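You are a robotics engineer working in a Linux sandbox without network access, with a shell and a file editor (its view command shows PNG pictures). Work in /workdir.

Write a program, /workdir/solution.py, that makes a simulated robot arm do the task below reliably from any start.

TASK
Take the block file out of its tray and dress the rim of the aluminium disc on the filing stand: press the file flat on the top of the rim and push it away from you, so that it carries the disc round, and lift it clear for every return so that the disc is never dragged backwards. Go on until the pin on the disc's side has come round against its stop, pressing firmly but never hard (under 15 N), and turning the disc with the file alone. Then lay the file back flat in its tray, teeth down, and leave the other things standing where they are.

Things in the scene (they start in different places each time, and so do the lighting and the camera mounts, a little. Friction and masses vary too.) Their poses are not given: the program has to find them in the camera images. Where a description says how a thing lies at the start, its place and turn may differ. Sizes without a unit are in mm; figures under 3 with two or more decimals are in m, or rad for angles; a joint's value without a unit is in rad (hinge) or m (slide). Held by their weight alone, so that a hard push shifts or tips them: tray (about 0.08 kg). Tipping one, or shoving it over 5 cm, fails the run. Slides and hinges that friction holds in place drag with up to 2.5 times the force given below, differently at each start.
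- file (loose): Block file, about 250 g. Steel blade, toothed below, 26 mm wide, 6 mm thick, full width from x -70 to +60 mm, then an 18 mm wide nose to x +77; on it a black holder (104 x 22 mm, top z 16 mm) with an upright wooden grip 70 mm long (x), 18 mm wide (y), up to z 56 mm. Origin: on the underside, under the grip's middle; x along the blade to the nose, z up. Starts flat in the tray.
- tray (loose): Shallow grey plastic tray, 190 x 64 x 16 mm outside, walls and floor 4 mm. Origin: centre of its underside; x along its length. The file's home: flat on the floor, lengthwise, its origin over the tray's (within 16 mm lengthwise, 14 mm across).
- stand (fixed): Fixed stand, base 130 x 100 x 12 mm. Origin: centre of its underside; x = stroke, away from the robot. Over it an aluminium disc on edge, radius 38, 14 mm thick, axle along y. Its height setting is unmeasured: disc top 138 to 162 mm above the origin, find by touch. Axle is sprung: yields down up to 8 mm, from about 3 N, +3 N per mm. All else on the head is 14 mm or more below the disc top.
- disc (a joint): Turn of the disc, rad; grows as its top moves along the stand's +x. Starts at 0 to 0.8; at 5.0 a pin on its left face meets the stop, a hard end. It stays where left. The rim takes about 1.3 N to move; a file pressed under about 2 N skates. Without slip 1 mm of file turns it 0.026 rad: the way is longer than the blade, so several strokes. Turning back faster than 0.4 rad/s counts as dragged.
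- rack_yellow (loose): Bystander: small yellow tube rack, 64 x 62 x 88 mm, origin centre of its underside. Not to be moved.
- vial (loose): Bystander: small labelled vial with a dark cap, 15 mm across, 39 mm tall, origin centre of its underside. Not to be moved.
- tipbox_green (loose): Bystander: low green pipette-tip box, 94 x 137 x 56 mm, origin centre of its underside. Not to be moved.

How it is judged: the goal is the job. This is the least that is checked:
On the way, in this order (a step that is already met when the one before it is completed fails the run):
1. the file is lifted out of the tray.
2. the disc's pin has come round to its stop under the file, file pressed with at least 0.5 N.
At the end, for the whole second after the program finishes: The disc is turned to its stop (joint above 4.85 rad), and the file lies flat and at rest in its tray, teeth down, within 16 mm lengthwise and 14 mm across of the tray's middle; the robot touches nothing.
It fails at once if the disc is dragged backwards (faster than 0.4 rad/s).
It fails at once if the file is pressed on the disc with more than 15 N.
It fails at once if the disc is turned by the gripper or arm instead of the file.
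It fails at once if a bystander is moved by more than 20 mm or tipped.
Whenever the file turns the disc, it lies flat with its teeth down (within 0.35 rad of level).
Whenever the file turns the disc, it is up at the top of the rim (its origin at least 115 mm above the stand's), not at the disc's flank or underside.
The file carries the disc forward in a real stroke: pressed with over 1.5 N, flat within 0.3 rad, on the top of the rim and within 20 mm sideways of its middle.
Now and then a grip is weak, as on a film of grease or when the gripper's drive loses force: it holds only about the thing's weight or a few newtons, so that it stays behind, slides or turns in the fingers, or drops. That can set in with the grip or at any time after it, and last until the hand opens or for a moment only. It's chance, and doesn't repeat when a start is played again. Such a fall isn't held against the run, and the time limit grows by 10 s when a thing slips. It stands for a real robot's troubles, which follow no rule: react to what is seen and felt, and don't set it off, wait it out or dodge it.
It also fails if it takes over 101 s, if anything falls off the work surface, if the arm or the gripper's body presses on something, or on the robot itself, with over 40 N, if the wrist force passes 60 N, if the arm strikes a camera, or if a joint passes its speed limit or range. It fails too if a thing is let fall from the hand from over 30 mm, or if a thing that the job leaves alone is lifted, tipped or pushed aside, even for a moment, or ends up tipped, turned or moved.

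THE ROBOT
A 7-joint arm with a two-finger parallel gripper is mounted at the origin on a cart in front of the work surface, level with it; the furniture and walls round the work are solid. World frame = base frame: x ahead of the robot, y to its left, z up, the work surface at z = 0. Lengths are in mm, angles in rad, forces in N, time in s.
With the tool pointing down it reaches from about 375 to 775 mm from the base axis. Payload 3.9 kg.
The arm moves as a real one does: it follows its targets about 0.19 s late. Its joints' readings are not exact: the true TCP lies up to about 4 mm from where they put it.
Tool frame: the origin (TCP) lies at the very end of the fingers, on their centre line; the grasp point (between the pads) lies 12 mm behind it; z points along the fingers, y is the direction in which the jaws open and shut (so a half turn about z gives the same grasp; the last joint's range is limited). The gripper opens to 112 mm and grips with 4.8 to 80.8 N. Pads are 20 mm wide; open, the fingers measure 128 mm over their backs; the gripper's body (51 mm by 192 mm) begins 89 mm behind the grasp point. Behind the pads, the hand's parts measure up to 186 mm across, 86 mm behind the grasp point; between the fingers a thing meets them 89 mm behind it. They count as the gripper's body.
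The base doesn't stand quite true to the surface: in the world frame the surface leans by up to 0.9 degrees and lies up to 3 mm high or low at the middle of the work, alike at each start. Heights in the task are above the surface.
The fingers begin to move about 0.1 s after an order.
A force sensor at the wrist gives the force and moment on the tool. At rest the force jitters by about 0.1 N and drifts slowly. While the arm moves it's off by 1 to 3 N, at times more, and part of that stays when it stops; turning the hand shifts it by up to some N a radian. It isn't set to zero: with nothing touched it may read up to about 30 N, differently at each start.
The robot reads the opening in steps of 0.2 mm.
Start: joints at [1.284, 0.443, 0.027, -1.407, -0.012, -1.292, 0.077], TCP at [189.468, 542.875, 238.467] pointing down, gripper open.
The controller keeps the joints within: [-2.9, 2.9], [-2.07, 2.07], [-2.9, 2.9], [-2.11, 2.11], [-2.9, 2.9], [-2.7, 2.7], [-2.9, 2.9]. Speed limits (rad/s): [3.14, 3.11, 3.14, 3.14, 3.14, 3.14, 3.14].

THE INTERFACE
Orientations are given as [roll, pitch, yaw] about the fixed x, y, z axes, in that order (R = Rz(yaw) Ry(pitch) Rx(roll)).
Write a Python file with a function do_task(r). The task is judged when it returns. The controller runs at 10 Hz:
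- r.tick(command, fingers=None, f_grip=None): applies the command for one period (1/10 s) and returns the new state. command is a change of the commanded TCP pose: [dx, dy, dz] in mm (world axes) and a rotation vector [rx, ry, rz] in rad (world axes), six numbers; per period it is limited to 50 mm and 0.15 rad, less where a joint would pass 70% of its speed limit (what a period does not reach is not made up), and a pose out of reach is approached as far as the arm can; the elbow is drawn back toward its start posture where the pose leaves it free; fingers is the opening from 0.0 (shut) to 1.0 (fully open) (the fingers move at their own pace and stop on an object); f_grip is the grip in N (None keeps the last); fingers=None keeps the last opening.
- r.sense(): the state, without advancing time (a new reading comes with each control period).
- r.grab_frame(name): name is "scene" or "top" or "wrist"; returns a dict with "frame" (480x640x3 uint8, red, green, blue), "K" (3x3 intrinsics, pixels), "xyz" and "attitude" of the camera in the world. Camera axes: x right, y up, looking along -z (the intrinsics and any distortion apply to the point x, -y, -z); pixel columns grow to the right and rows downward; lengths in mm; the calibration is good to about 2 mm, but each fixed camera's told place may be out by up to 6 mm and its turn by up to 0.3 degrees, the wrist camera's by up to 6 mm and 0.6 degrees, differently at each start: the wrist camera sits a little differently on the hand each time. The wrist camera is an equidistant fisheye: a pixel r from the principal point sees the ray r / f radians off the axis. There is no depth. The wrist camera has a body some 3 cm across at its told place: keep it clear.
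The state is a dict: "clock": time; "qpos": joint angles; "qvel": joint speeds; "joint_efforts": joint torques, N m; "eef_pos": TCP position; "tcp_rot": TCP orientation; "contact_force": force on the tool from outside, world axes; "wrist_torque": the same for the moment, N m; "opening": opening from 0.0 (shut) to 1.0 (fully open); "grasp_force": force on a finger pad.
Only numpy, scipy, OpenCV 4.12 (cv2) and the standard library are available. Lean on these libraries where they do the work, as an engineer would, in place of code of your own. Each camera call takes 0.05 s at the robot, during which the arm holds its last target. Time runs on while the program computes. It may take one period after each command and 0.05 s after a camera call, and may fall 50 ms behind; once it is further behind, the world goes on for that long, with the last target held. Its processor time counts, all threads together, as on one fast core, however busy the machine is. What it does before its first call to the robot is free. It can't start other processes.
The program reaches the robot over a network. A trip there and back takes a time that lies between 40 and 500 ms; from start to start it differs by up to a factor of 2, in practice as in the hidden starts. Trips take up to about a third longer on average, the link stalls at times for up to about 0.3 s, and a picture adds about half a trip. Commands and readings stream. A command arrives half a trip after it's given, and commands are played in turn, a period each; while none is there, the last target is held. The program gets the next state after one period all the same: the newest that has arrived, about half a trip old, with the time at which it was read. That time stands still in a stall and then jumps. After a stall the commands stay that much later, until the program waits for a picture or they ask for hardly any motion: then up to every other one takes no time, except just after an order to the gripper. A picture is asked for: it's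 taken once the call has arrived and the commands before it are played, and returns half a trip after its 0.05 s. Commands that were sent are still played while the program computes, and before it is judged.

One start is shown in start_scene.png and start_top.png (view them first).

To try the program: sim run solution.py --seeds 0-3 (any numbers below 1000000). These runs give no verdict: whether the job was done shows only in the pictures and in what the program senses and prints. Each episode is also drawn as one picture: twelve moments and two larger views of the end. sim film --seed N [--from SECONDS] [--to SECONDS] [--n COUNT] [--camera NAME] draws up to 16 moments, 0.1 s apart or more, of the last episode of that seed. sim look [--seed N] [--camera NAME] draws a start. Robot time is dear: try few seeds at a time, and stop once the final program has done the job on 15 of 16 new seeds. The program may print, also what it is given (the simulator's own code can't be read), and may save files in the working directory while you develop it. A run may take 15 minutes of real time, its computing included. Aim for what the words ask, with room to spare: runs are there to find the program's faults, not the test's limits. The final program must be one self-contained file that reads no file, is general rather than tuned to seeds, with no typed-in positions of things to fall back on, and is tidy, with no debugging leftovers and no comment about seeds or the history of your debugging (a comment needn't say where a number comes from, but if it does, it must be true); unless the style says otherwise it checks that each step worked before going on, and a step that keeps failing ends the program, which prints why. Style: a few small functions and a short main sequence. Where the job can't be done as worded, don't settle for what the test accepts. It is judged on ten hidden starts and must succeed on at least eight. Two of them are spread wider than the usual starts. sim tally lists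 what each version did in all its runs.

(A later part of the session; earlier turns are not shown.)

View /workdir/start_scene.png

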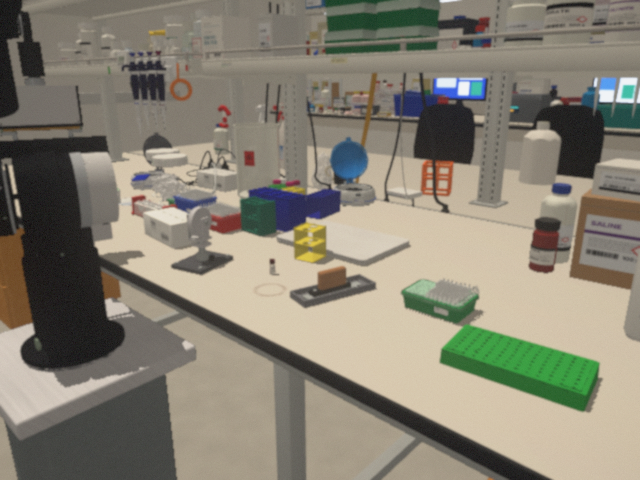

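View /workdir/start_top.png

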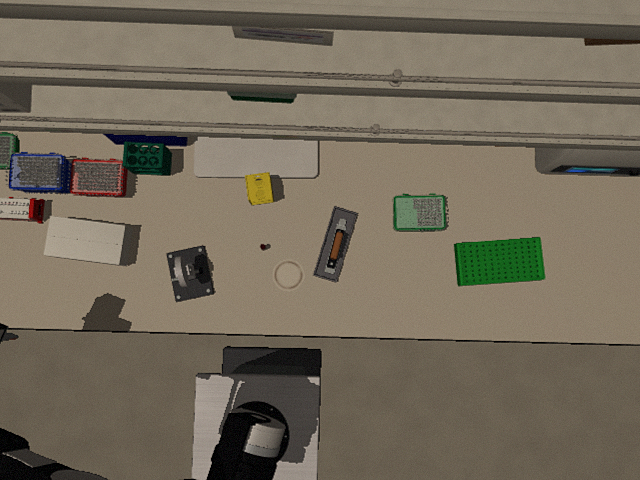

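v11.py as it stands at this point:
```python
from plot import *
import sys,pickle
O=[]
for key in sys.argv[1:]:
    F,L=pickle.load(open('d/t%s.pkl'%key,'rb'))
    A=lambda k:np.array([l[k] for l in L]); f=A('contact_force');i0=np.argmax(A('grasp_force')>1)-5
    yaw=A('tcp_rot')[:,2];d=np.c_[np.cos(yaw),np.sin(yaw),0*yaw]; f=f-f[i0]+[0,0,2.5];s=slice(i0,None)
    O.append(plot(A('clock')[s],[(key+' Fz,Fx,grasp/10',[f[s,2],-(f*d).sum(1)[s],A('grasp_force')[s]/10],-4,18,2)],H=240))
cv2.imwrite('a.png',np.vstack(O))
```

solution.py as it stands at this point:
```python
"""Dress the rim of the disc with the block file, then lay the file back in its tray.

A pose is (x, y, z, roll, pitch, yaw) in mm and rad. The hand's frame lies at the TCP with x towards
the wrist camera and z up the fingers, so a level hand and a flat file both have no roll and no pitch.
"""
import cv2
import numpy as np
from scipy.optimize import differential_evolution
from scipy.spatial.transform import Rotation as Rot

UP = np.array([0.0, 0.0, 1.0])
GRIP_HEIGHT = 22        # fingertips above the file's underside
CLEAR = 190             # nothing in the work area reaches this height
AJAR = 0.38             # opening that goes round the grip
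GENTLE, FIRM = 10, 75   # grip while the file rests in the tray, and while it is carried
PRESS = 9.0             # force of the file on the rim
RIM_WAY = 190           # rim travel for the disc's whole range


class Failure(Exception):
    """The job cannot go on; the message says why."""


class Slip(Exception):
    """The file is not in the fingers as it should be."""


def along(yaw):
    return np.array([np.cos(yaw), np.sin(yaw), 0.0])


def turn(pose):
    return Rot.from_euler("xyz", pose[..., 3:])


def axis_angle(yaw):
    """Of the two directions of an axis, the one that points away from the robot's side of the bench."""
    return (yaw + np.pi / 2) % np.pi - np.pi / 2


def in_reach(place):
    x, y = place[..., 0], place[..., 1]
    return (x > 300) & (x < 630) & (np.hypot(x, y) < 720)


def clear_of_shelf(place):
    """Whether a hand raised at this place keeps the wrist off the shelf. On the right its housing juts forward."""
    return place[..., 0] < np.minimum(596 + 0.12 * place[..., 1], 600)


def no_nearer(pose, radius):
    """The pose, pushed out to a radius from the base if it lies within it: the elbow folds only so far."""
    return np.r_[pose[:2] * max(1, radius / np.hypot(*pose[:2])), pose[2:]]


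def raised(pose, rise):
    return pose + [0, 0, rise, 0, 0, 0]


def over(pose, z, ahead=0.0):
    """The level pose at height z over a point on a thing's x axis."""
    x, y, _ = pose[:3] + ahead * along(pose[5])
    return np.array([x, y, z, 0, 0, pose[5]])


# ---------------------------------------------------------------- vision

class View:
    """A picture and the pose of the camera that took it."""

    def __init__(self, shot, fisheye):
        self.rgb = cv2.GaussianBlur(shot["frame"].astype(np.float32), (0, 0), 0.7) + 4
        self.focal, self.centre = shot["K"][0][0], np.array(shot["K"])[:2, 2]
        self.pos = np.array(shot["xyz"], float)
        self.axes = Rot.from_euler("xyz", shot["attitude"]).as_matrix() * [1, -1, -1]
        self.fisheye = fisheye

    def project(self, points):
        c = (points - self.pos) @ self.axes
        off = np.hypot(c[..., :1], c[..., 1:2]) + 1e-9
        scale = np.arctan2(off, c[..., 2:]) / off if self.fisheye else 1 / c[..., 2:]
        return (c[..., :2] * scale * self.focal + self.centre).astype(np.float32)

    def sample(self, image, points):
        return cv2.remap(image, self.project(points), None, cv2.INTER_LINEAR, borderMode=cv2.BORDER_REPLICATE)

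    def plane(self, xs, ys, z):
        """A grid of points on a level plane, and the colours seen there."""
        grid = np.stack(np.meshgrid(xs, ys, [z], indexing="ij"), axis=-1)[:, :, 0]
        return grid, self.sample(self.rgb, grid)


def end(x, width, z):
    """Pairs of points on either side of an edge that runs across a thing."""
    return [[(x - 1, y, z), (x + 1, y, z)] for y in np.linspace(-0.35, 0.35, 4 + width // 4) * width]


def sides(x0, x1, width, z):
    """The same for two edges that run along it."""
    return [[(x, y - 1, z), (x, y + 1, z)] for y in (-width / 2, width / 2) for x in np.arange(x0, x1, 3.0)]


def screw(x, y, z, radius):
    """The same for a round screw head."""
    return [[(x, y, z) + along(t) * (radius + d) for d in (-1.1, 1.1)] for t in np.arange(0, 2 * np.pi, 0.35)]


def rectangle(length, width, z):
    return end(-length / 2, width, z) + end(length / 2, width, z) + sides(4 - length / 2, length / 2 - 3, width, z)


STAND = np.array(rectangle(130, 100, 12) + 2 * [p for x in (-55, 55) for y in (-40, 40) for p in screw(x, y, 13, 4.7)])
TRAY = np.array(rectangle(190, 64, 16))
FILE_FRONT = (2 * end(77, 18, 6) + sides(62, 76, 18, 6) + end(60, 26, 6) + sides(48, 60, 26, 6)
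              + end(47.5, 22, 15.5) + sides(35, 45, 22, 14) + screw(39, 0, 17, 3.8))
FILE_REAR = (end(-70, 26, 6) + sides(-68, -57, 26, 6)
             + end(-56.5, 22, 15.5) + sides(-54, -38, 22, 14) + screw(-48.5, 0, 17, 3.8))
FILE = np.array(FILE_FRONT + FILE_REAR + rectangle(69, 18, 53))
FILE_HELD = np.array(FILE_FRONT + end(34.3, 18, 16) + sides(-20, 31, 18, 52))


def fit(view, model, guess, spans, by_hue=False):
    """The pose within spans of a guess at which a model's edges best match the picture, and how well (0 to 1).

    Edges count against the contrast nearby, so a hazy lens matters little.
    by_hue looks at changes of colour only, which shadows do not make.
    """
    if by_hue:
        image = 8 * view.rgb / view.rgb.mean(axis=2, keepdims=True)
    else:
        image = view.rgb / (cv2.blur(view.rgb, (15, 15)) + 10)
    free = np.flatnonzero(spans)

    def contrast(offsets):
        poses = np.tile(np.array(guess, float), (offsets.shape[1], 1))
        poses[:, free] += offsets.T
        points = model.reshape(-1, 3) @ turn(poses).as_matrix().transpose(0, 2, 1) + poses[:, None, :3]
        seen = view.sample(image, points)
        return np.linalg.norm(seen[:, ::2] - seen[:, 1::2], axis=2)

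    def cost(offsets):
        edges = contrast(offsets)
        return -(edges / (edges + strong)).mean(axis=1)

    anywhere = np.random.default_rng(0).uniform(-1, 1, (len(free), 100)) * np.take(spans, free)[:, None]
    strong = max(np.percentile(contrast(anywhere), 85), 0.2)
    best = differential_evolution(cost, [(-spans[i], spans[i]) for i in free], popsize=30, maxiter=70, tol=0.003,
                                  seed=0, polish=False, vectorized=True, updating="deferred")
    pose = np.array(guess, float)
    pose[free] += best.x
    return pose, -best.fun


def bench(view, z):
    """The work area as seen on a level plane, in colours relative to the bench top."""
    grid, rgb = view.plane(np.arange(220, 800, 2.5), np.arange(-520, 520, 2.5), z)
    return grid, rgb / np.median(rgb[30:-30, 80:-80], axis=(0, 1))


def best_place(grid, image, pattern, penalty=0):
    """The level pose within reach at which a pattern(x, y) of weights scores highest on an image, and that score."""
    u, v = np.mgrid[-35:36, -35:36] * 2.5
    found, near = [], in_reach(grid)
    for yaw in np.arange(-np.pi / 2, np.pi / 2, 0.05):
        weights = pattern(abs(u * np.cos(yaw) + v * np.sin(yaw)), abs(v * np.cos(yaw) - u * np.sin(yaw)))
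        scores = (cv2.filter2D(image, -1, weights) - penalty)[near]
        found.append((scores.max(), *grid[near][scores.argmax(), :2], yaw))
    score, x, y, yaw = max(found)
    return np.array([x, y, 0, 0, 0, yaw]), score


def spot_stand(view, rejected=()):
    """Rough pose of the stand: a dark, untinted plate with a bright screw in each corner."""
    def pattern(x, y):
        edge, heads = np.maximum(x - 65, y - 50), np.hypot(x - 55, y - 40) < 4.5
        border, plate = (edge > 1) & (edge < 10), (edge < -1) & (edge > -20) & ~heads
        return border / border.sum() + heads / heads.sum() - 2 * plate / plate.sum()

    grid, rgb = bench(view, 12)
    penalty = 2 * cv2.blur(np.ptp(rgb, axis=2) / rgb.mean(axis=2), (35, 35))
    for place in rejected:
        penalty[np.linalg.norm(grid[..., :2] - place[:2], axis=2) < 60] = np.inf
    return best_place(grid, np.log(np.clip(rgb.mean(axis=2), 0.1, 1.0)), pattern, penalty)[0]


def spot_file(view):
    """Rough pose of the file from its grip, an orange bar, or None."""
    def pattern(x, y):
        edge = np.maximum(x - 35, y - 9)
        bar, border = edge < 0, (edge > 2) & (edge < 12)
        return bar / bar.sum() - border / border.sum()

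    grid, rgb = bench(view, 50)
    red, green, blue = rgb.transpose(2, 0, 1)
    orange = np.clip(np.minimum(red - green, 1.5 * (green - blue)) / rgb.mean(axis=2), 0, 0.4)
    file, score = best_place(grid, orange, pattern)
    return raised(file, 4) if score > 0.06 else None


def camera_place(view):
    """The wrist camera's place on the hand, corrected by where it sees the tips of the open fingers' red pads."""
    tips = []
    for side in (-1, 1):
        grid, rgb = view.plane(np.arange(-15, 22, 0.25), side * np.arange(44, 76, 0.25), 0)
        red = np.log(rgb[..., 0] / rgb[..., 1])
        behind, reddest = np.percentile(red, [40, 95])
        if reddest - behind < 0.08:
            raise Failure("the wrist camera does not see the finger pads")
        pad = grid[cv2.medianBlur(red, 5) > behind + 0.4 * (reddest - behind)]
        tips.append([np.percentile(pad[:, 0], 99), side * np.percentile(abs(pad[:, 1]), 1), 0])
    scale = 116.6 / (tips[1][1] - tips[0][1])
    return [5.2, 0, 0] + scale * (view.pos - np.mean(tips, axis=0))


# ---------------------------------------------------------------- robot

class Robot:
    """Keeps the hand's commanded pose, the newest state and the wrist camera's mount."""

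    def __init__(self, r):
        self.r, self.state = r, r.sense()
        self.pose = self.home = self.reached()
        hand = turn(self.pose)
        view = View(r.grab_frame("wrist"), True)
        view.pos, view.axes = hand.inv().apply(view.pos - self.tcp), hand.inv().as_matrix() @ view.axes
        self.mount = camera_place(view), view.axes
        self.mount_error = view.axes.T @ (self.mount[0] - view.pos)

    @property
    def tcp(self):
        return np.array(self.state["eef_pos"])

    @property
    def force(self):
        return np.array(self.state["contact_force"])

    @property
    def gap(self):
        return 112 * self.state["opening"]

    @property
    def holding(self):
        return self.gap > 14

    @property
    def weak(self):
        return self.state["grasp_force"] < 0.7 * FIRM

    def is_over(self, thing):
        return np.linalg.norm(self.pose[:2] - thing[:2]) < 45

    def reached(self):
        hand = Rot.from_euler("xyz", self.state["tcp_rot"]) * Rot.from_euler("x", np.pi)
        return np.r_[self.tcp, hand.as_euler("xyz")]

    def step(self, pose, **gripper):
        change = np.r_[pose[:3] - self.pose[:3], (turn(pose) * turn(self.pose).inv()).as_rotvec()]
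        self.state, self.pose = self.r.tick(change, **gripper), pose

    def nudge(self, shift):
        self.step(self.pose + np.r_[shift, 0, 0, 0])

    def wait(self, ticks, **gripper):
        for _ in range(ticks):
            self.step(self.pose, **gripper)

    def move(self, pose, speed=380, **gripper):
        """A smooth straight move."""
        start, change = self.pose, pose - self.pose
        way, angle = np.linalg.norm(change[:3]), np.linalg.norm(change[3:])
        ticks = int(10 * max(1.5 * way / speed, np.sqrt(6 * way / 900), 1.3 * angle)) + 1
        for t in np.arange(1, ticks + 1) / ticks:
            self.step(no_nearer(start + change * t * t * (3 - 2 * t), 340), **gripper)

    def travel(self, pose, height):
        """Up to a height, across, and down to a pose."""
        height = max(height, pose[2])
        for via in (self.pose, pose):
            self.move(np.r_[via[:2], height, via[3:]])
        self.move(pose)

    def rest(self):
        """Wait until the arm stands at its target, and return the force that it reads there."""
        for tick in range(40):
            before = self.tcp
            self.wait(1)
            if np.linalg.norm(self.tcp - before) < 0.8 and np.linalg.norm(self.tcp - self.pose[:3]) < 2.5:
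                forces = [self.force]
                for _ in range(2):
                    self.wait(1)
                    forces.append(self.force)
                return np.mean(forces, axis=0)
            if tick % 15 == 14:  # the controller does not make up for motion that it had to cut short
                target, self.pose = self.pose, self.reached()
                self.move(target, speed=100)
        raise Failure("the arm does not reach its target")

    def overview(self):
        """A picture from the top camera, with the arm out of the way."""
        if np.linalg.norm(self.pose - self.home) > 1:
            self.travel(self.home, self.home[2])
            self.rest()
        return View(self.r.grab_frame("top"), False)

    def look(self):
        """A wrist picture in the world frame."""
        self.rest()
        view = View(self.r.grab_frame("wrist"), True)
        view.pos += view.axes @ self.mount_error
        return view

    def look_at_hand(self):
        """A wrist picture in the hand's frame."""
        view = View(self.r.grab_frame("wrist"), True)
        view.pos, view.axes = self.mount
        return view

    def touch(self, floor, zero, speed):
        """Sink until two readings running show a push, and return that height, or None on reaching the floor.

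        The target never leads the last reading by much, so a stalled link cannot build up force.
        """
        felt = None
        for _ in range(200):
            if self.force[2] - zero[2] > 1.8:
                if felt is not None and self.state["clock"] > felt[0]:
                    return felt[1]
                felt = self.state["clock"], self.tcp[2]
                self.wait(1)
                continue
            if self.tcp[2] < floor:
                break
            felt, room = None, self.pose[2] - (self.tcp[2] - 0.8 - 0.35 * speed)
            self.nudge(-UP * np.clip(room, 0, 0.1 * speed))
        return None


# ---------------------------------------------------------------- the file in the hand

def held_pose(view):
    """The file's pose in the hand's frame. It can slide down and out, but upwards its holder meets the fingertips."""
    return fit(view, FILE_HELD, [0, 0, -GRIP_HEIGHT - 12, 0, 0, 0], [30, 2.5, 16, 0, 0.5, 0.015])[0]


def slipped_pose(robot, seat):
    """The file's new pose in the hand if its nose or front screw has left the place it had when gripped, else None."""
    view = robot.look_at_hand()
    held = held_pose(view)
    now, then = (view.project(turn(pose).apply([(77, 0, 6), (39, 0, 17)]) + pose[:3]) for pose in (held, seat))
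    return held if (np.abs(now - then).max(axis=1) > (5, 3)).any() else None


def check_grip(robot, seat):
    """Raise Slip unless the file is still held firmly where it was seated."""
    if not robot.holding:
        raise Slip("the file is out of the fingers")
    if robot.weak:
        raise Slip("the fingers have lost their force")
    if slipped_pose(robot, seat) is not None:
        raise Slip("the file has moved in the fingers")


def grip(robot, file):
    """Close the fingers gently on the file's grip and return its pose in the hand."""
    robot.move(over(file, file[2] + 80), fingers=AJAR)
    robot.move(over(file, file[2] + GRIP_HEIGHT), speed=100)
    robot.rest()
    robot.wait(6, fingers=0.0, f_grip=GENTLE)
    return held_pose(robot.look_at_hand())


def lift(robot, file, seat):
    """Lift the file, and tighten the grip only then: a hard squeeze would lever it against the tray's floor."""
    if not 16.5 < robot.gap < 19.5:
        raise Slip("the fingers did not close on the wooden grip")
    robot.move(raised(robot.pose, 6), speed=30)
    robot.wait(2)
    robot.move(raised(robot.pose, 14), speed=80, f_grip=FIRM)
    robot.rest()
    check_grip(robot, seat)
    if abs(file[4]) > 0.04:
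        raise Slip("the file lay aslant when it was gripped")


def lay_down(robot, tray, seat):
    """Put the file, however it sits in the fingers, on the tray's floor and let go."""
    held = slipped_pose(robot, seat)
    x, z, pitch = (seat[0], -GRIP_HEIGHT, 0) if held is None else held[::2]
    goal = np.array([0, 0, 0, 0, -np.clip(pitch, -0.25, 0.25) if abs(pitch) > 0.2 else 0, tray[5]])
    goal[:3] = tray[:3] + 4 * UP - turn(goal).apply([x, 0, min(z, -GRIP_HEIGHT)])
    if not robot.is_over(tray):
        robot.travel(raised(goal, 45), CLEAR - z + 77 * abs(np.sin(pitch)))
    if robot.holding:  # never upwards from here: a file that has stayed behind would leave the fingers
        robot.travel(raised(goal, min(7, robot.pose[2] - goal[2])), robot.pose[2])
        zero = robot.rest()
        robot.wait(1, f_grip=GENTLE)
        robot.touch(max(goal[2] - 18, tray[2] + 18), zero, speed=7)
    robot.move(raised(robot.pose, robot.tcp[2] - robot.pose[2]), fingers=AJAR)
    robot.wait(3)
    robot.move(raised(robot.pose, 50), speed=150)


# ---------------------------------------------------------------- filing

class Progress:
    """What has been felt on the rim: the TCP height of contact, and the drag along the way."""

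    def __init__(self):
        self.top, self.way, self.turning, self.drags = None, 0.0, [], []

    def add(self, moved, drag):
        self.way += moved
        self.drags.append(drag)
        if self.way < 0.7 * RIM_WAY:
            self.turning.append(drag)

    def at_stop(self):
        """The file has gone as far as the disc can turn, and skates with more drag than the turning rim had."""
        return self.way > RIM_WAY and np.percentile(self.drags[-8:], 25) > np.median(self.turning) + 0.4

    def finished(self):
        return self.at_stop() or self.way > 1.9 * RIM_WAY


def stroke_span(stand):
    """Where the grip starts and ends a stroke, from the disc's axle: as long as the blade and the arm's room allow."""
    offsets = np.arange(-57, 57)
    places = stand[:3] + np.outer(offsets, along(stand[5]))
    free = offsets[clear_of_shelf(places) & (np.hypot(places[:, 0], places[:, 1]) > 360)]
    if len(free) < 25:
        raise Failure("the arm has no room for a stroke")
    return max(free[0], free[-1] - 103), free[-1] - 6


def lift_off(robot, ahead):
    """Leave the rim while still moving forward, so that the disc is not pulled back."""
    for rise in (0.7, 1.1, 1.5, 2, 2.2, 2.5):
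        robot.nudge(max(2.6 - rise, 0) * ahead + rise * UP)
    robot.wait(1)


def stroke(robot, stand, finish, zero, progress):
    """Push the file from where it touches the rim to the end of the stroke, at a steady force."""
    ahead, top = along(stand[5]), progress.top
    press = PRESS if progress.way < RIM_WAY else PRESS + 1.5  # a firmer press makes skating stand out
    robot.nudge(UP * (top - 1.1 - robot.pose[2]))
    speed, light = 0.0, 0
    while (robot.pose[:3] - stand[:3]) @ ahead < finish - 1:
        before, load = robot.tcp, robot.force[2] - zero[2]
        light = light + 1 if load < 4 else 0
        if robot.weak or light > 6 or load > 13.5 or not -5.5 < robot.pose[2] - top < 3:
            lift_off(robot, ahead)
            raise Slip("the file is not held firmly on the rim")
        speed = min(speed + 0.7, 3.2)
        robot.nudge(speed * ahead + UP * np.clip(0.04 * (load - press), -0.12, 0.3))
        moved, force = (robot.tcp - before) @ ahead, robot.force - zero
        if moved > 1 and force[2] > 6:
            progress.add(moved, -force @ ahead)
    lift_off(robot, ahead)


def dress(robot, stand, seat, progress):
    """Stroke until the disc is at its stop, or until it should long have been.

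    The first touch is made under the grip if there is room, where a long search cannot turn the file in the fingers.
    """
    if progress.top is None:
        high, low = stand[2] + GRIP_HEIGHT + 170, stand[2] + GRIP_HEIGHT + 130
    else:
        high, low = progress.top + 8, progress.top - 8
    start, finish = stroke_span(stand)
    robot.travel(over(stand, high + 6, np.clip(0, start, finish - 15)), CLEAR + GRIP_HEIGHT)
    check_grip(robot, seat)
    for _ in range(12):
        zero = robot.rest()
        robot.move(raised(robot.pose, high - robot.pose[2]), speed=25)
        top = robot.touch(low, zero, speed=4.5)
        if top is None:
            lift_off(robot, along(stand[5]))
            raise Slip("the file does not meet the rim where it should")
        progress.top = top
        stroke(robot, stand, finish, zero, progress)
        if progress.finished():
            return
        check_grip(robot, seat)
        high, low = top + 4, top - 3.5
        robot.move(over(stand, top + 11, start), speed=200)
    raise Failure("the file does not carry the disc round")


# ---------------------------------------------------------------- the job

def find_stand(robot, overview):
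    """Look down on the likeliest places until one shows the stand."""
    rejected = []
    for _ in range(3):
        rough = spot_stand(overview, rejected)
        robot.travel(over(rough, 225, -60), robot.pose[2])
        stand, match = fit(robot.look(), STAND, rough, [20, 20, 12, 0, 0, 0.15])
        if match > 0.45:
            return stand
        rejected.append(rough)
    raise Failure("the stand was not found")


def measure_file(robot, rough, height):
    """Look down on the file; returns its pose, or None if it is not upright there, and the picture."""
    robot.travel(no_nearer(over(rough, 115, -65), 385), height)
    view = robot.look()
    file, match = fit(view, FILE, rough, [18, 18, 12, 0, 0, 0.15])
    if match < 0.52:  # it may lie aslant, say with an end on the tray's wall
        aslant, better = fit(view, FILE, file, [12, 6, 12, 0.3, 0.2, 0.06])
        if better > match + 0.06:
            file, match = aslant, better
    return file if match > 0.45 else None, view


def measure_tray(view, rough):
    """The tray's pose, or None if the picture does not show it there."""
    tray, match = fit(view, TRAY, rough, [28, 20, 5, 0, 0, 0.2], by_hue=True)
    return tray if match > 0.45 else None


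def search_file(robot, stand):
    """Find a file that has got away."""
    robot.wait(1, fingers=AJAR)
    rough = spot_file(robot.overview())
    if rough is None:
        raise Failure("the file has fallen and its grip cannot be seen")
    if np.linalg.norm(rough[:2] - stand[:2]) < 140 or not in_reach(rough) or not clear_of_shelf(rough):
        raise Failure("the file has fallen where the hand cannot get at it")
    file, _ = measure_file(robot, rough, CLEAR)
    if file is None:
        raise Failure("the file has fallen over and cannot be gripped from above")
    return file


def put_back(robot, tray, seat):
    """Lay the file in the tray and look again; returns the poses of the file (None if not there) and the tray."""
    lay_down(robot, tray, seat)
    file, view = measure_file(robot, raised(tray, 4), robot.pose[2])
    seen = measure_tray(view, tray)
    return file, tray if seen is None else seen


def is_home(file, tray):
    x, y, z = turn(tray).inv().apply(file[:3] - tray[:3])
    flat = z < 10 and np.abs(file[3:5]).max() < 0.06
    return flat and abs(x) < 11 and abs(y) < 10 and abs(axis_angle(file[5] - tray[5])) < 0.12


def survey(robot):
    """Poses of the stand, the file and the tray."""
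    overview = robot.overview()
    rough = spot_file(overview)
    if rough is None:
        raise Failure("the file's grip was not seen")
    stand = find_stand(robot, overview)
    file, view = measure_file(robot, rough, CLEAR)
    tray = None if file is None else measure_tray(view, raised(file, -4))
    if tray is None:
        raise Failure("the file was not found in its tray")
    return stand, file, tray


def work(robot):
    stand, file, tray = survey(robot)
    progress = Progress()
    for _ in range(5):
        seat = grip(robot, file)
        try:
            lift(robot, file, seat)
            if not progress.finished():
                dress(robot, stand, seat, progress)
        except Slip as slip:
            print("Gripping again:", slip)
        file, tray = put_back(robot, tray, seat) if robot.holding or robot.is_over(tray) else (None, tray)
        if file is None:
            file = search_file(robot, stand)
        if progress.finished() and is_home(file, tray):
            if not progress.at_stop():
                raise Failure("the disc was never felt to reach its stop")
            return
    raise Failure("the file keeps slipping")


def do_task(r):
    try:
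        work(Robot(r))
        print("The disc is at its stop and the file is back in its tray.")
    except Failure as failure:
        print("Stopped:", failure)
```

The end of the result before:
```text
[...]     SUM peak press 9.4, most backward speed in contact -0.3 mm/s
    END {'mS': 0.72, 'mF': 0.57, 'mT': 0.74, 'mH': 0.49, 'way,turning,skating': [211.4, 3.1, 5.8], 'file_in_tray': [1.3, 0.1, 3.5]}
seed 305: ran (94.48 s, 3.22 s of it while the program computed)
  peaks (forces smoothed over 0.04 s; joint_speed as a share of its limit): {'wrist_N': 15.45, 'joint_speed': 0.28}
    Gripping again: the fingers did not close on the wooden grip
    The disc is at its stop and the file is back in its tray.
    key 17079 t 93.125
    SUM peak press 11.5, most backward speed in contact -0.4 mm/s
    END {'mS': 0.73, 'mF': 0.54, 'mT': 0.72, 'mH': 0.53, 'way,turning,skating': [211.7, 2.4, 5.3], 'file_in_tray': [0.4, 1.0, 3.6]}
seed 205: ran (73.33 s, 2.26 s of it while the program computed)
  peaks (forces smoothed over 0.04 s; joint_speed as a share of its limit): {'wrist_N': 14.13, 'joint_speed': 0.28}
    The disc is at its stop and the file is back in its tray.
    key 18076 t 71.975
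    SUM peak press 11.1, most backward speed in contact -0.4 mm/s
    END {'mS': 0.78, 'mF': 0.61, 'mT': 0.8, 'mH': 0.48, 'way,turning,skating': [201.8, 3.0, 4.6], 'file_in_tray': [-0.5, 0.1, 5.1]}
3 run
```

```bash
cd /workdir; python3 v11.py 17079 18076 14827; python3 - <<'E'
import pickle,numpy as np
np.set_printoptions(suppress=True,precision=1,linewidth=200)
F,L=pickle.load(open('/workdir/d/t17079.pkl','rb'));i=np.argmax([l['grasp_force']>.5 for l in L])
for l in L[i-8:i+14]: print(round(l['clock'],2),l['cmd'],l['eef_pos'],l['contact_force']-L[i-8]['contact_force'],round(l['opening']*112,1),round(l['grasp_force'],1))
print([(round(f['s']['clock'],2),round(f['s']['opening']*112,1)) for f in F])
F,L=pickle.load(open('/workdir/d/t14827.pkl','rb'));i=np.argmax([np.abs(l['qvel']).max() for l in L]);print(L[i]['clock'],L[i]['qvel'],L[i]['qpos'],L[i]['eef_pos'])
E
```

View /workdir/a.png

```text
13.84 [488.2 238.5  25.1] [488.5 238.9  26.1] [0. 0. 0.] 42.6 0.0
13.93 [488.2 238.5  25.1] [488.4 238.8  26. ] [-0.3 -0.3 -0. ] 42.6 0.0
14.04 [488.2 238.5  25.1] [488.3 238.8  25.8] [-0.1 -0.2  0.1] 42.6 0.0
14.14 [488.2 238.5  25.1] [488.1 238.7  25.7] [ 0.1 -0.4  0.1] 42.6 0.0
14.24 [488.2 238.5  25.1] [488.  238.7  25.6] [-0.  -0.1 -0.1] 42.6 0.0
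14.34 [488.2 238.5  25.1] [487.9 238.6  25.6] [-0.1 -0.2 -0.1] 41.7 0.0
14.43 [488.2 238.5  25.1] [487.8 238.6  25.5] [-0.3 -0.4 -0. ] 32.9 0.0
14.54 [488.2 238.5  25.1] [487.7 238.5  25.4] [-0.1 -0.4 -0.1] 19.9 0.0
15.49 [488.2 238.5  25.1] [488.  238.7  25.4] [-4.2 -0.4  4.3] 18.0 10.0
15.49 [486.3 238.7  25.1] [488.  238.7  25.4] [-4.2 -0.4  4.3] 18.0 10.0
15.49 [482.8 239.   25.1] [488.  238.7  25.4] [-4.2 -0.4  4.3] 18.0 10.0
15.8 [480.9 239.1  25.1] [488.3 238.8  25.5] [-0.  -0.3 -2.7] 18.0 10.0
15.9 [480.9 239.1  25.1] [488.5 239.1  25.6] [-0.   0.2 -2.4] 18.0 10.0
16.0 [480.9 239.1  25.1] [488.2 239.6  25.7] [ 0.2  0.  -2.5] 18.0 10.0
16.1 [480.9 239.1  25.1] [487.9 240.1  25.2] [ 3.7 -0.8 13.7] 18.0 10.0
16.19 [480.9 239.1  25.1] [487.5 240.2  25.2] [ 6.  -0.2 10.9] 18.0 10.0
16.29 [480.9 239.1  25.1] [486.8 240.3  25.2] [ 5.8 -0.1 10.7] 18.0 10.0
16.4 [480.9 239.1  25.1] [486.6 240.3  25.2] [ 6.3 -0.2 11. ] 18.0 10.0
16.5 [480.9 239.1  25.1] [486.5 240.3  25.2] [ 6.4 -0.2 10.5] 18.0 10.0
16.59 [480.9 239.1  25.1] [486.4 240.3  25.2] [ 6.3 -0.1 10.3] 18.0 10.0
16.7 [480.9 239.1  25.1] [486.2 240.4  25.2] [ 6.2 -0.2  9.8] 18.0 10.0
16.79 [480.9 239.1  25.1] [486.2 240.4  25.2] [ 5.9 -0.2  9.2] 18.0 10.0
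[(0.15, 112.0), (0.36, 112.0), (6.62, 112.0), (11.32, 112.0), (14.93, 18.0), (15.27, 18.0), (24.45, 42.6), (27.82, 18.0), (30.07, 17.5), (33.89, 17.5), (42.42, 17.5), (49.07, 17.5), (55.62, 17.5), (62.45, 17.5), (69.02, 17.5), (76.01, 17.5), (82.56, 17.5), (92.88, 42.6)]
6.9833 [-0.6 -0.  -0.2 -0.   0.   0.  -1.6] [ 0.3  0.2 -0.4 -2.   0.1 -1.   0.2] [367.  -43.7 187.6]
```

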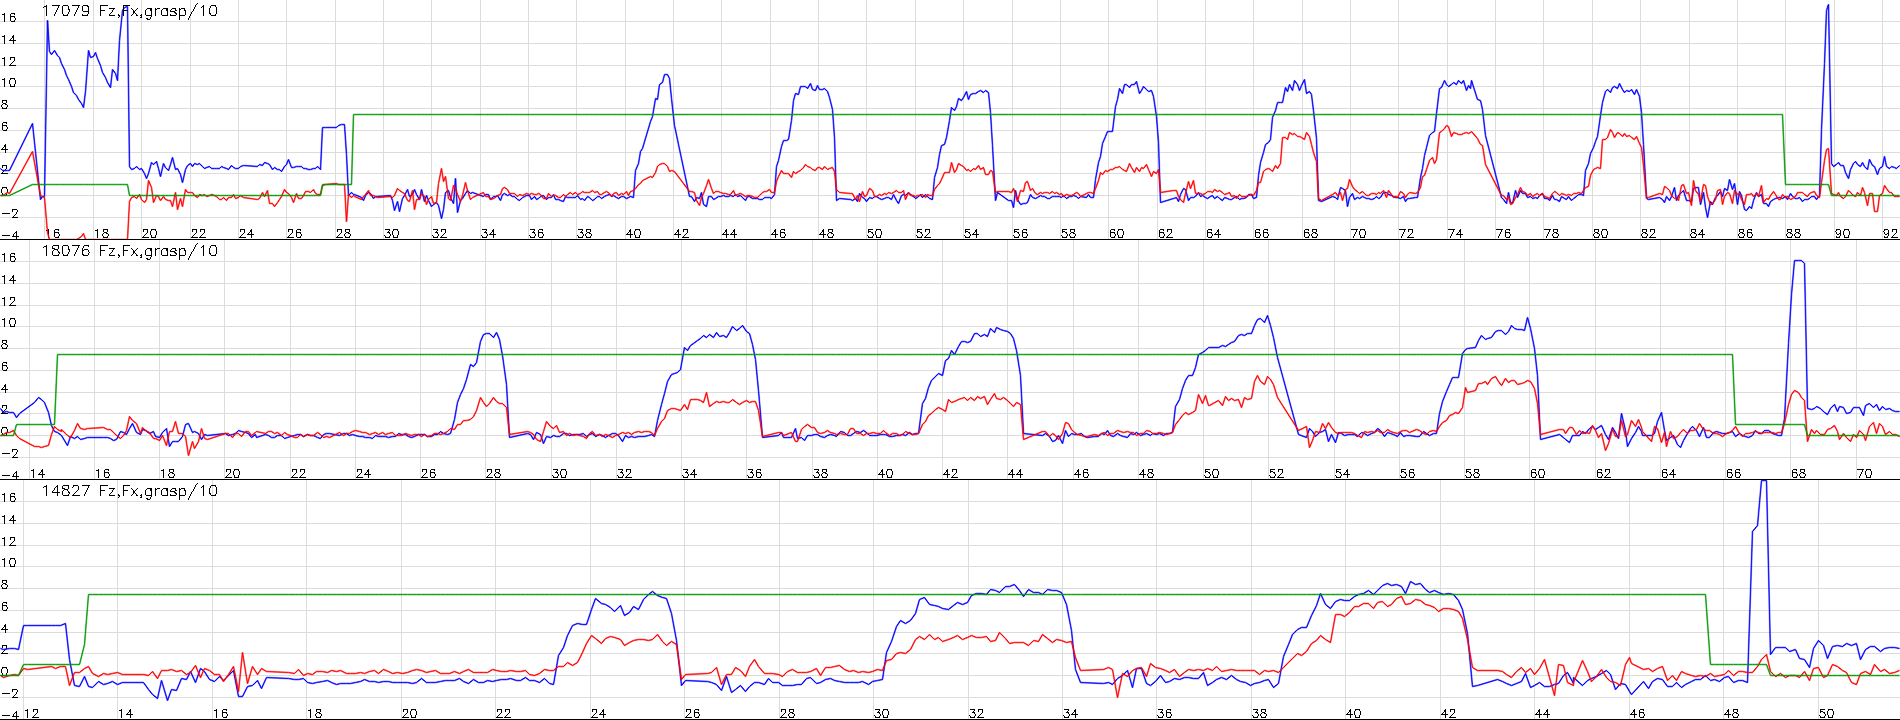

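```bash
cd /workdir; cat > e13.py <<'E'
exec(open('ed.py').read())
rep('''    if not 16.5 < robot.gap < 19.5:
        raise Slip("the fingers did not close on the wooden grip")
    robot.move(raised(robot.pose, 6), speed=30)
    robot.wait(2)
''','''    robot.move(raised(robot.pose, 6), speed=30)
    robot.wait(2)
    if not 16.5 < robot.gap < 19.5:
        raise Slip("the fingers did not close on the wooden grip")
''')
rep('''        view.pos, view.axes = self.mount
''','''        view.pos, view.axes = self.mount
        self.state = self.r.sense()
''')
rep('''            progress.add(moved, -force @ ahead)
    lift_off''','''            progress.add(moved, -force @ ahead)
    if robot.force[2] - zero[2] > 6:
        progress.way += (robot.pose[:3] - robot.tcp) @ ahead  # commanded, but not yet in the readings
    lift_off''')
save()
E
python3 e13.py; md5sum solution.py; cat solution.py harness.py > dev.py; sim run dev.py --seeds 500-507 | grep -v -e drawn -e printed -e key
```

```text
01014f7c0acd7849e480d5da4622b160  solution.py
seed 500: ran (56.56 s, 2.12 s of it while the program computed)
  peaks (forces smoothed over 0.04 s; joint_speed as a share of its limit): {'wrist_N': 16.82, 'joint_speed': 0.32}
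    The disc is at its stop and the file is back in its tray.
    SUM peak press 10.7, most backward speed in contact -0.3 mm/s
    END {'mS': 0.7, 'mF': 0.6, 'mT': 0.69, 'mH': 0.52, 'way,turning,skating': [242.9, 3.2, 5.0], 'file_in_tray': [0.6, -0.7, 5.2]}
seed 501: ran (66.7 s, 2.63 s of it while the program computed)
  peaks (forces smoothed over 0.04 s; joint_speed as a share of its limit): {'wrist_N': 17.27, 'joint_speed': 0.42}
    Gripping again: the fingers have lost their force
    The disc is at its stop and the file is back in its tray.
    SUM peak press 10.8, most backward speed in contact -0.4 mm/s
    END {'mS': 0.76, 'mF': 0.62, 'mT': 0.8, 'mH': 0.46, 'way,turning,skating': [243.6, 2.8, 5.8], 'file_in_tray': [-0.2, -0.5, 4.9]}
seed 502: ran (74.92 s, 2.98 s of it while the program computed)
  peaks (forces smoothed over 0.04 s; joint_speed as a share of its limit): {'wrist_N': 17.9, 'joint_speed': 0.26}
    Gripping again: the file is not held firmly on the rim
    The disc is at its stop and the file is back in its tray.
    SUM peak press 9.6, most backward speed in contact -0.5 mm/s
    END {'mS': 0.78, 'mF': 0.58, 'mT': 0.77, 'mH': 0.48, 'way,turning,skating': [242.0, 2.7, 6.0], 'file_in_tray': [0.1, -0.2, 2.5]}
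seed 503: ran (64.58 s, 2.52 s of it while the program computed)
  peaks (forces smoothed over 0.04 s; joint_speed as a share of its limit): {'wrist_N': 17.2, 'joint_speed': 0.43}
    Gripping again: the fingers have lost their force
    The disc is at its stop and the file is back in its tray.
    SUM peak press 10.7, most backward speed in contact -0.3 mm/s
    END {'mS': 0.76, 'mF': 0.58, 'mT': 0.79, 'mH': 0.52, 'way,turning,skating': [243.2, 3.4, 6.1], 'file_in_tray': [0.9, 0.8, 3.8]}
seed 504: ran (54.17 s, 2.19 s of it while the program computed)
  peaks (forces smoothed over 0.04 s; joint_speed as a share of its limit): {'wrist_N': 16.87, 'joint_speed': 0.22}
    The disc is at its stop and the file is back in its tray.
    SUM peak press 11.0, most backward speed in contact -0.4 mm/s
    END {'mS': 0.77, 'mF': 0.58, 'mT': 0.78, 'mH': 0.51, 'way,turning,skating': [243.5, 3.3, 5.5], 'file_in_tray': [0.9, 1.2, 5.0]}
seed 505: ran (55.13 s, 2.11 s of it while the program computed)
  peaks (forces smoothed over 0.04 s; joint_speed as a share of its limit): {'wrist_N': 17.69, 'joint_speed': 0.3}
    The disc is at its stop and the file is back in its tray.
    SUM peak press 11.0, most backward speed in contact -0.3 mm/s
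    END {'mS': 0.76, 'mF': 0.6, 'mT': 0.8, 'mH': 0.51, 'way,turning,skating': [243.6, 1.9, 6.1], 'file_in_tray': [0.3, -0.3, 4.4]}
seed 506: ran (59.83 s, 2.11 s of it while the program computed)
  peaks (forces smoothed over 0.04 s; joint_speed as a share of its limit): {'wrist_N': 17.75, 'joint_speed': 0.29}
    The disc is at its stop and the file is back in its tray.
    SUM peak press 10.8, most backward speed in contact -0.2 mm/s
    END {'mS': 0.78, 'mF': 0.58, 'mT': 0.72, 'mH': 0.5, 'way,turning,skating': [243.8, 2.7, 6.0], 'file_in_tray': [0.7, 0.5, 5.4]}
seed 507: ran (58.33 s, 2.08 s of it while the program computed)
  peaks (forces smoothed over 0.04 s; joint_speed as a share of its limit): {'wrist_N': 15.96, 'joint_speed': 0.22}
    The disc is at its stop and the file is back in its tray.
    SUM peak press 9.8, most backward speed in contact -0.2 mm/s
    END {'mS': 0.74, 'mF': 0.6, 'mT': 0.74, 'mH': 0.48, 'way,turning,skating': [243.7, 2.1, 5.3], 'file_in_tray': [0.4, 1.6, 4.2]}
8 run
```

```bash
cd /workdir; sim run dev.py --seeds 508-515 | grep -v -e drawn -e printed -e key; python3 - <<'E'
import cv2,glob,numpy as np,re
fs=[max(glob.glob('pics/film_*_%d.png'%s)) for s in range(500,516)]
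I=[cv2.imread(f)[675:1000,:600] for f in fs]; cv2.imwrite('a.png',cv2.resize(np.vstack([np.hstack(I[i:i+4]) for i in range(0,16,4)]),None,fx=.8,fy=.8,interpolation=cv2.INTER_AREA))
E
```

View /workdir/a.png

```text
seed 508: ran (50.55 s, 2.28 s of it while the program computed)
  peaks (forces smoothed over 0.04 s; joint_speed as a share of its limit): {'wrist_N': 18.04, 'joint_speed': 0.2}
    The disc is at its stop and the file is back in its tray.
    SUM peak press 10.2, most backward speed in contact -0.3 mm/s
    END {'mS': 0.77, 'mF': 0.6, 'mT': 0.77, 'mH': 0.47, 'way,turning,skating': [217.3, 2.1, 6.0], 'file_in_tray': [-0.1, 1.0, 4.9]}
seed 509: ran (59.72 s, 2.18 s of it while the program computed)
  peaks (forces smoothed over 0.04 s; joint_speed as a share of its limit): {'wrist_N': 14.72, 'joint_speed': 0.3}
    The disc is at its stop and the file is back in its tray.
    SUM peak press 11.1, most backward speed in contact -0.3 mm/s
    END {'mS': 0.78, 'mF': 0.58, 'mT': 0.73, 'mH': 0.51, 'way,turning,skating': [243.0, 3.0, 4.3], 'file_in_tray': [0.8, 0.5, 4.5]}
seed 510: ran (56.97 s, 2.14 s of it while the program computed)
  peaks (forces smoothed over 0.04 s; joint_speed as a share of its limit): {'wrist_N': 15.42, 'joint_speed': 0.32}
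    The disc is at its stop and the file is back in its tray.
    SUM peak press 9.8, most backward speed in contact -0.2 mm/s
    END {'mS': 0.71, 'mF': 0.6, 'mT': 0.79, 'mH': 0.51, 'way,turning,skating': [227.5, 2.5, 4.7], 'file_in_tray': [1.0, -0.1, 4.9]}
seed 511: ran (55.62 s, 2.17 s of it while the program computed)
  peaks (forces smoothed over 0.04 s; joint_speed as a share of its limit): {'wrist_N': 15.23, 'joint_speed': 0.2}
    The disc is at its stop and the file is back in its tray.
    SUM peak press 10.5, most backward speed in contact -0.5 mm/s
    END {'mS': 0.75, 'mF': 0.58, 'mT': 0.8, 'mH': 0.47, 'way,turning,skating': [243.1, 3.2, 4.1], 'file_in_tray': [1.0, 1.2, 4.6]}
seed 512: ran (55.72 s, 1.92 s of it while the program computed)
  peaks (forces smoothed over 0.04 s; joint_speed as a share of its limit): {'wrist_N': 14.64, 'joint_speed': 0.25}
    The disc is at its stop and the file is back in its tray.
    SUM peak press 11.3, most backward speed in contact -0.3 mm/s
    END {'mS': 0.79, 'mF': 0.55, 'mT': 0.79, 'mH': 0.5, 'way,turning,skating': [244.2, 3.5, 5.2], 'file_in_tray': [0.3, 0.2, 4.8]}
seed 513: ran (51.57 s, 2.22 s of it while the program computed)
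  peaks (forces smoothed over 0.04 s; joint_speed as a share of its limit): {'wrist_N': 15.5, 'joint_speed': 0.22}
    The disc is at its stop and the file is back in its tray.
    SUM peak press 10.7, most backward speed in contact -0.3 mm/s
    END {'mS': 0.77, 'mF': 0.58, 'mT': 0.78, 'mH': 0.47, 'way,turning,skating': [205.8, 3.5, 4.8], 'file_in_tray': [0.1, 1.5, 3.0]}
seed 514: ran (55.74 s, 2.07 s of it while the program computed)
  peaks (forces smoothed over 0.04 s; joint_speed as a share of its limit): {'wrist_N': 16.77, 'joint_speed': 0.46}
    The disc is at its stop and the file is back in its tray.
    SUM peak press 11.0, most backward speed in contact -0.4 mm/s
    END {'mS': 0.75, 'mF': 0.56, 'mT': 0.77, 'mH': 0.5, 'way,turning,skating': [243.8, 2.8, 5.2], 'file_in_tray': [0.6, 0.1, 4.2]}
seed 515: ran (67.79 s, 2.54 s of it while the program computed)
  peaks (forces smoothed over 0.04 s; joint_speed as a share of its limit): {'wrist_N': 14.45, 'joint_speed': 0.24}
    Gripping again: the fingers have lost their force
    The disc is at its stop and the file is back in its tray.
    SUM peak press 10.3, most backward speed in contact -0.3 mm/s
    END {'mS': 0.75, 'mF': 0.58, 'mT': 0.77, 'mH': 0.52, 'way,turning,skating': [243.6, 2.1, 4.7], 'file_in_tray': [1.6, 0.6, 4.4]}
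8 run
```

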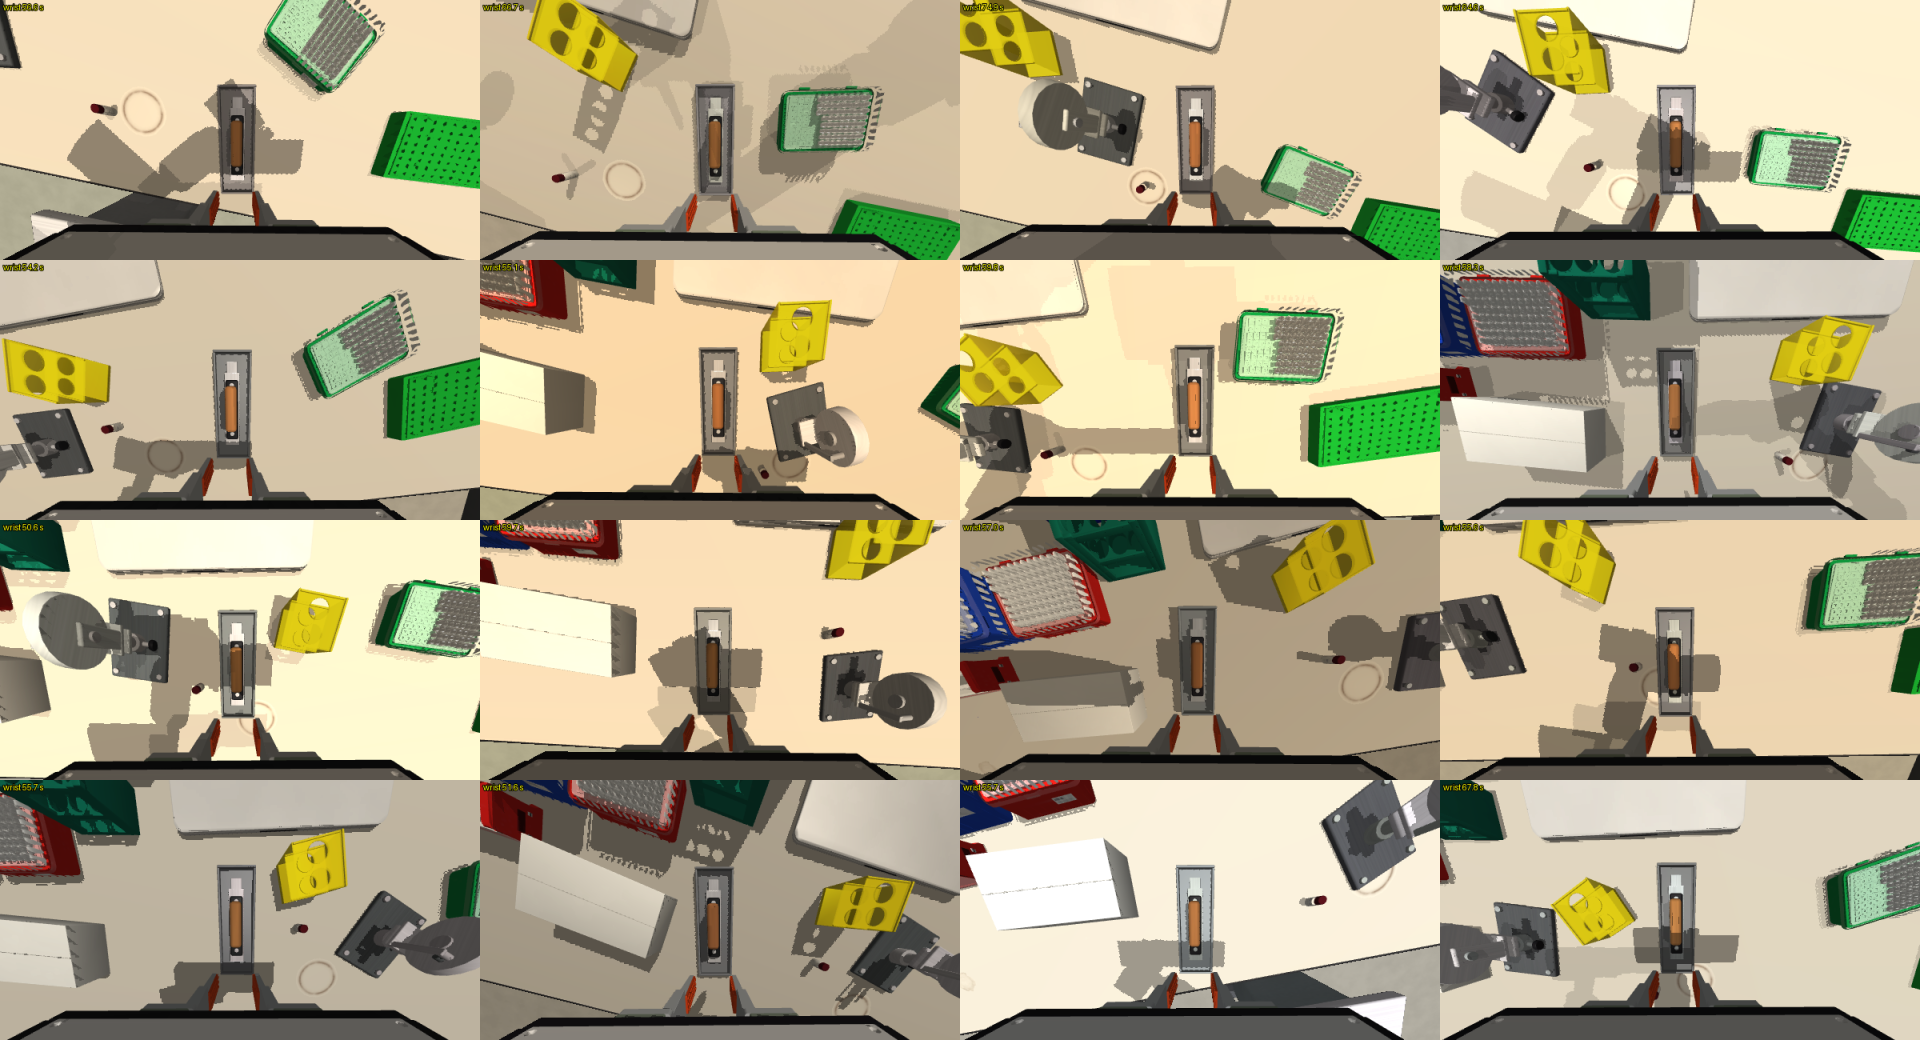

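```bash
cd /workdir; python3 - <<'E'
import cv2,glob,numpy as np
c=lambda s,x,y:cv2.resize(cv2.imread(max(glob.glob('pics/film_*_%d.png'%s)))[675+y:675+y+150,x:x+190],None,fx=3.3,fy=3.3,interpolation=cv2.INTER_CUBIC)
cv2.imwrite('a.png',(255*(np.hstack([c(509,410,140),c(505,370,130),c(512,410,130)])/255)**.7).astype(np.uint8))
E
md5sum solution.py; grep -n -i -e print -e seed -e 'open(' solution.py; awk 'length>120' solution.py; wc -l solution.py; sim run solution.py --seeds 516; sim tally | tail -12
```

View /workdir/a.png

```text
01014f7c0acd7849e480d5da4622b160  solution.py
148:                                  seed=0, polish=False, vectorized=True, updating="deferred")
579:            print("Gripping again:", slip)
593:        print("The disc is at its stop and the file is back in its tray.")
595:        print("Stopped:", failure)
595 solution.py
seed 516: ran (54.63 s, 1.88 s of it while the program computed)
  peaks (forces smoothed over 0.04 s; joint_speed as a share of its limit): {'wrist_N': 16.42, 'joint_speed': 0.49}
  printed:
    The disc is at its stop and the file is back in its tray.
seed 516 drawn, picture: /workdir/pics/film_173_516.png
1 run
version 8, dev.py: 4 runs, on seeds 4-7; peak wrist force 1 N, highest fall 0 mm, largest shift of a thing to be left alone 0 mm
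version 9, dev.py: 4 runs, on seeds 4-7; peak wrist force 18 N, highest fall 46 mm, largest shift of a thing to be left alone 0 mm
version 10, dev.py: 8 runs, on seeds 200-207; peak wrist force 32 N, highest fall 0 mm, largest shift of a thing to be left alone 0 mm
version 11, probe.py: 2 runs, on seeds 201,205; peak wrist force 2 N, highest fall 0 mm, largest shift of a thing to be left alone 0 mm
version 12, probe.py: 4 runs, on seeds 0-3; peak wrist force 1 N, highest fall 0 mm, largest shift of a thing to be left alone 0 mm
version 13, dev.py: 4 runs, on seeds 10-11,201,205; peak wrist force 16 N, highest fall 0 mm, largest shift of a thing to be left alone 0 mm
version 14, dev.py: 1 runs, on seeds 205; peak wrist force 4 N, highest fall 0 mm, largest shift of a thing to be left alone 0 mm
version 15, dev.py: 8 runs, on seeds 300-307; peak wrist force 17 N, highest fall 0 mm, largest shift of a thing to be left alone 0 mm
version 16, probe.py: 63 runs, on seeds 300-301,305,400-459; peak wrist force 0 N, highest fall 0 mm, largest shift of a thing to be left alone 0 mm
version 17, dev.py: 3 runs, on seeds 205,300,305; peak wrist force 17 N, highest fall 0 mm, largest shift of a thing to be left alone 0 mm
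version 18, dev.py: 16 runs, on seeds 500-515; peak wrist force 18 N, highest fall 0 mm, largest shift of a thing to be left alone 0 mm
version 19, solution.py as it stands: 1 runs, on seeds 516; peak wrist force 16 N, highest fall 0 mm, largest shift of a thing to be left alone 0 mm
```

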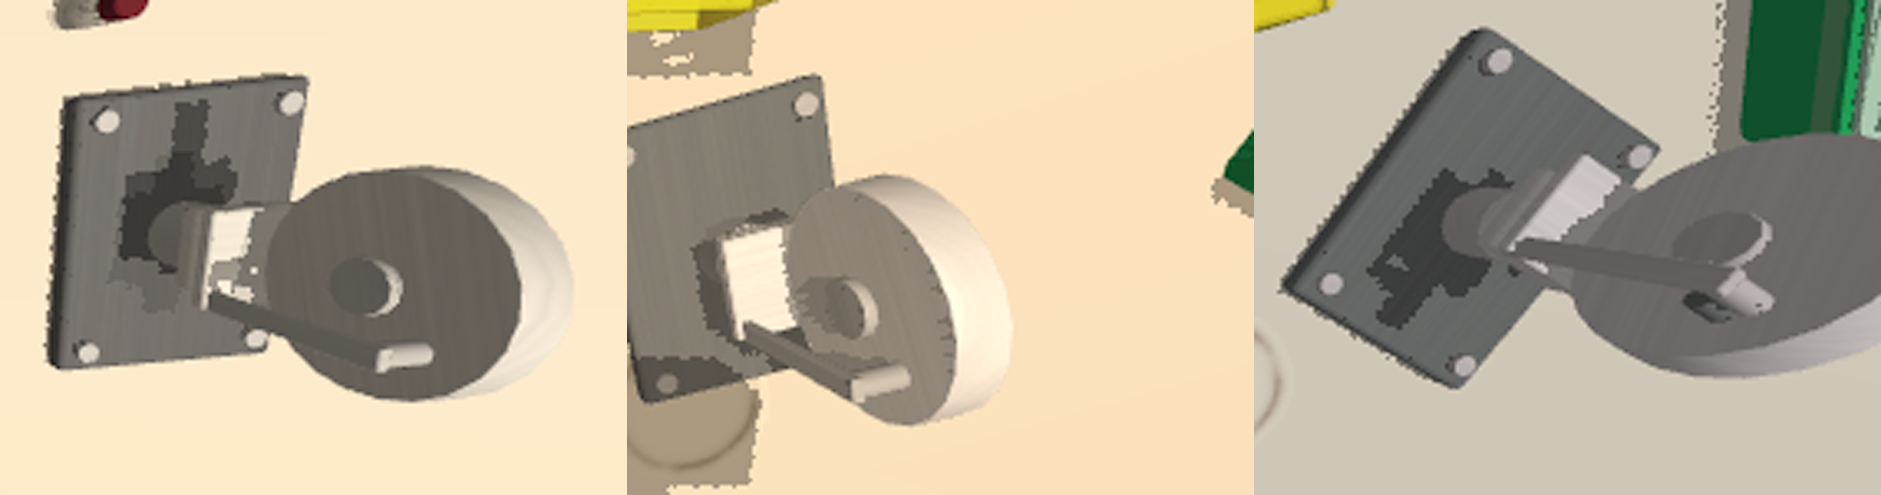

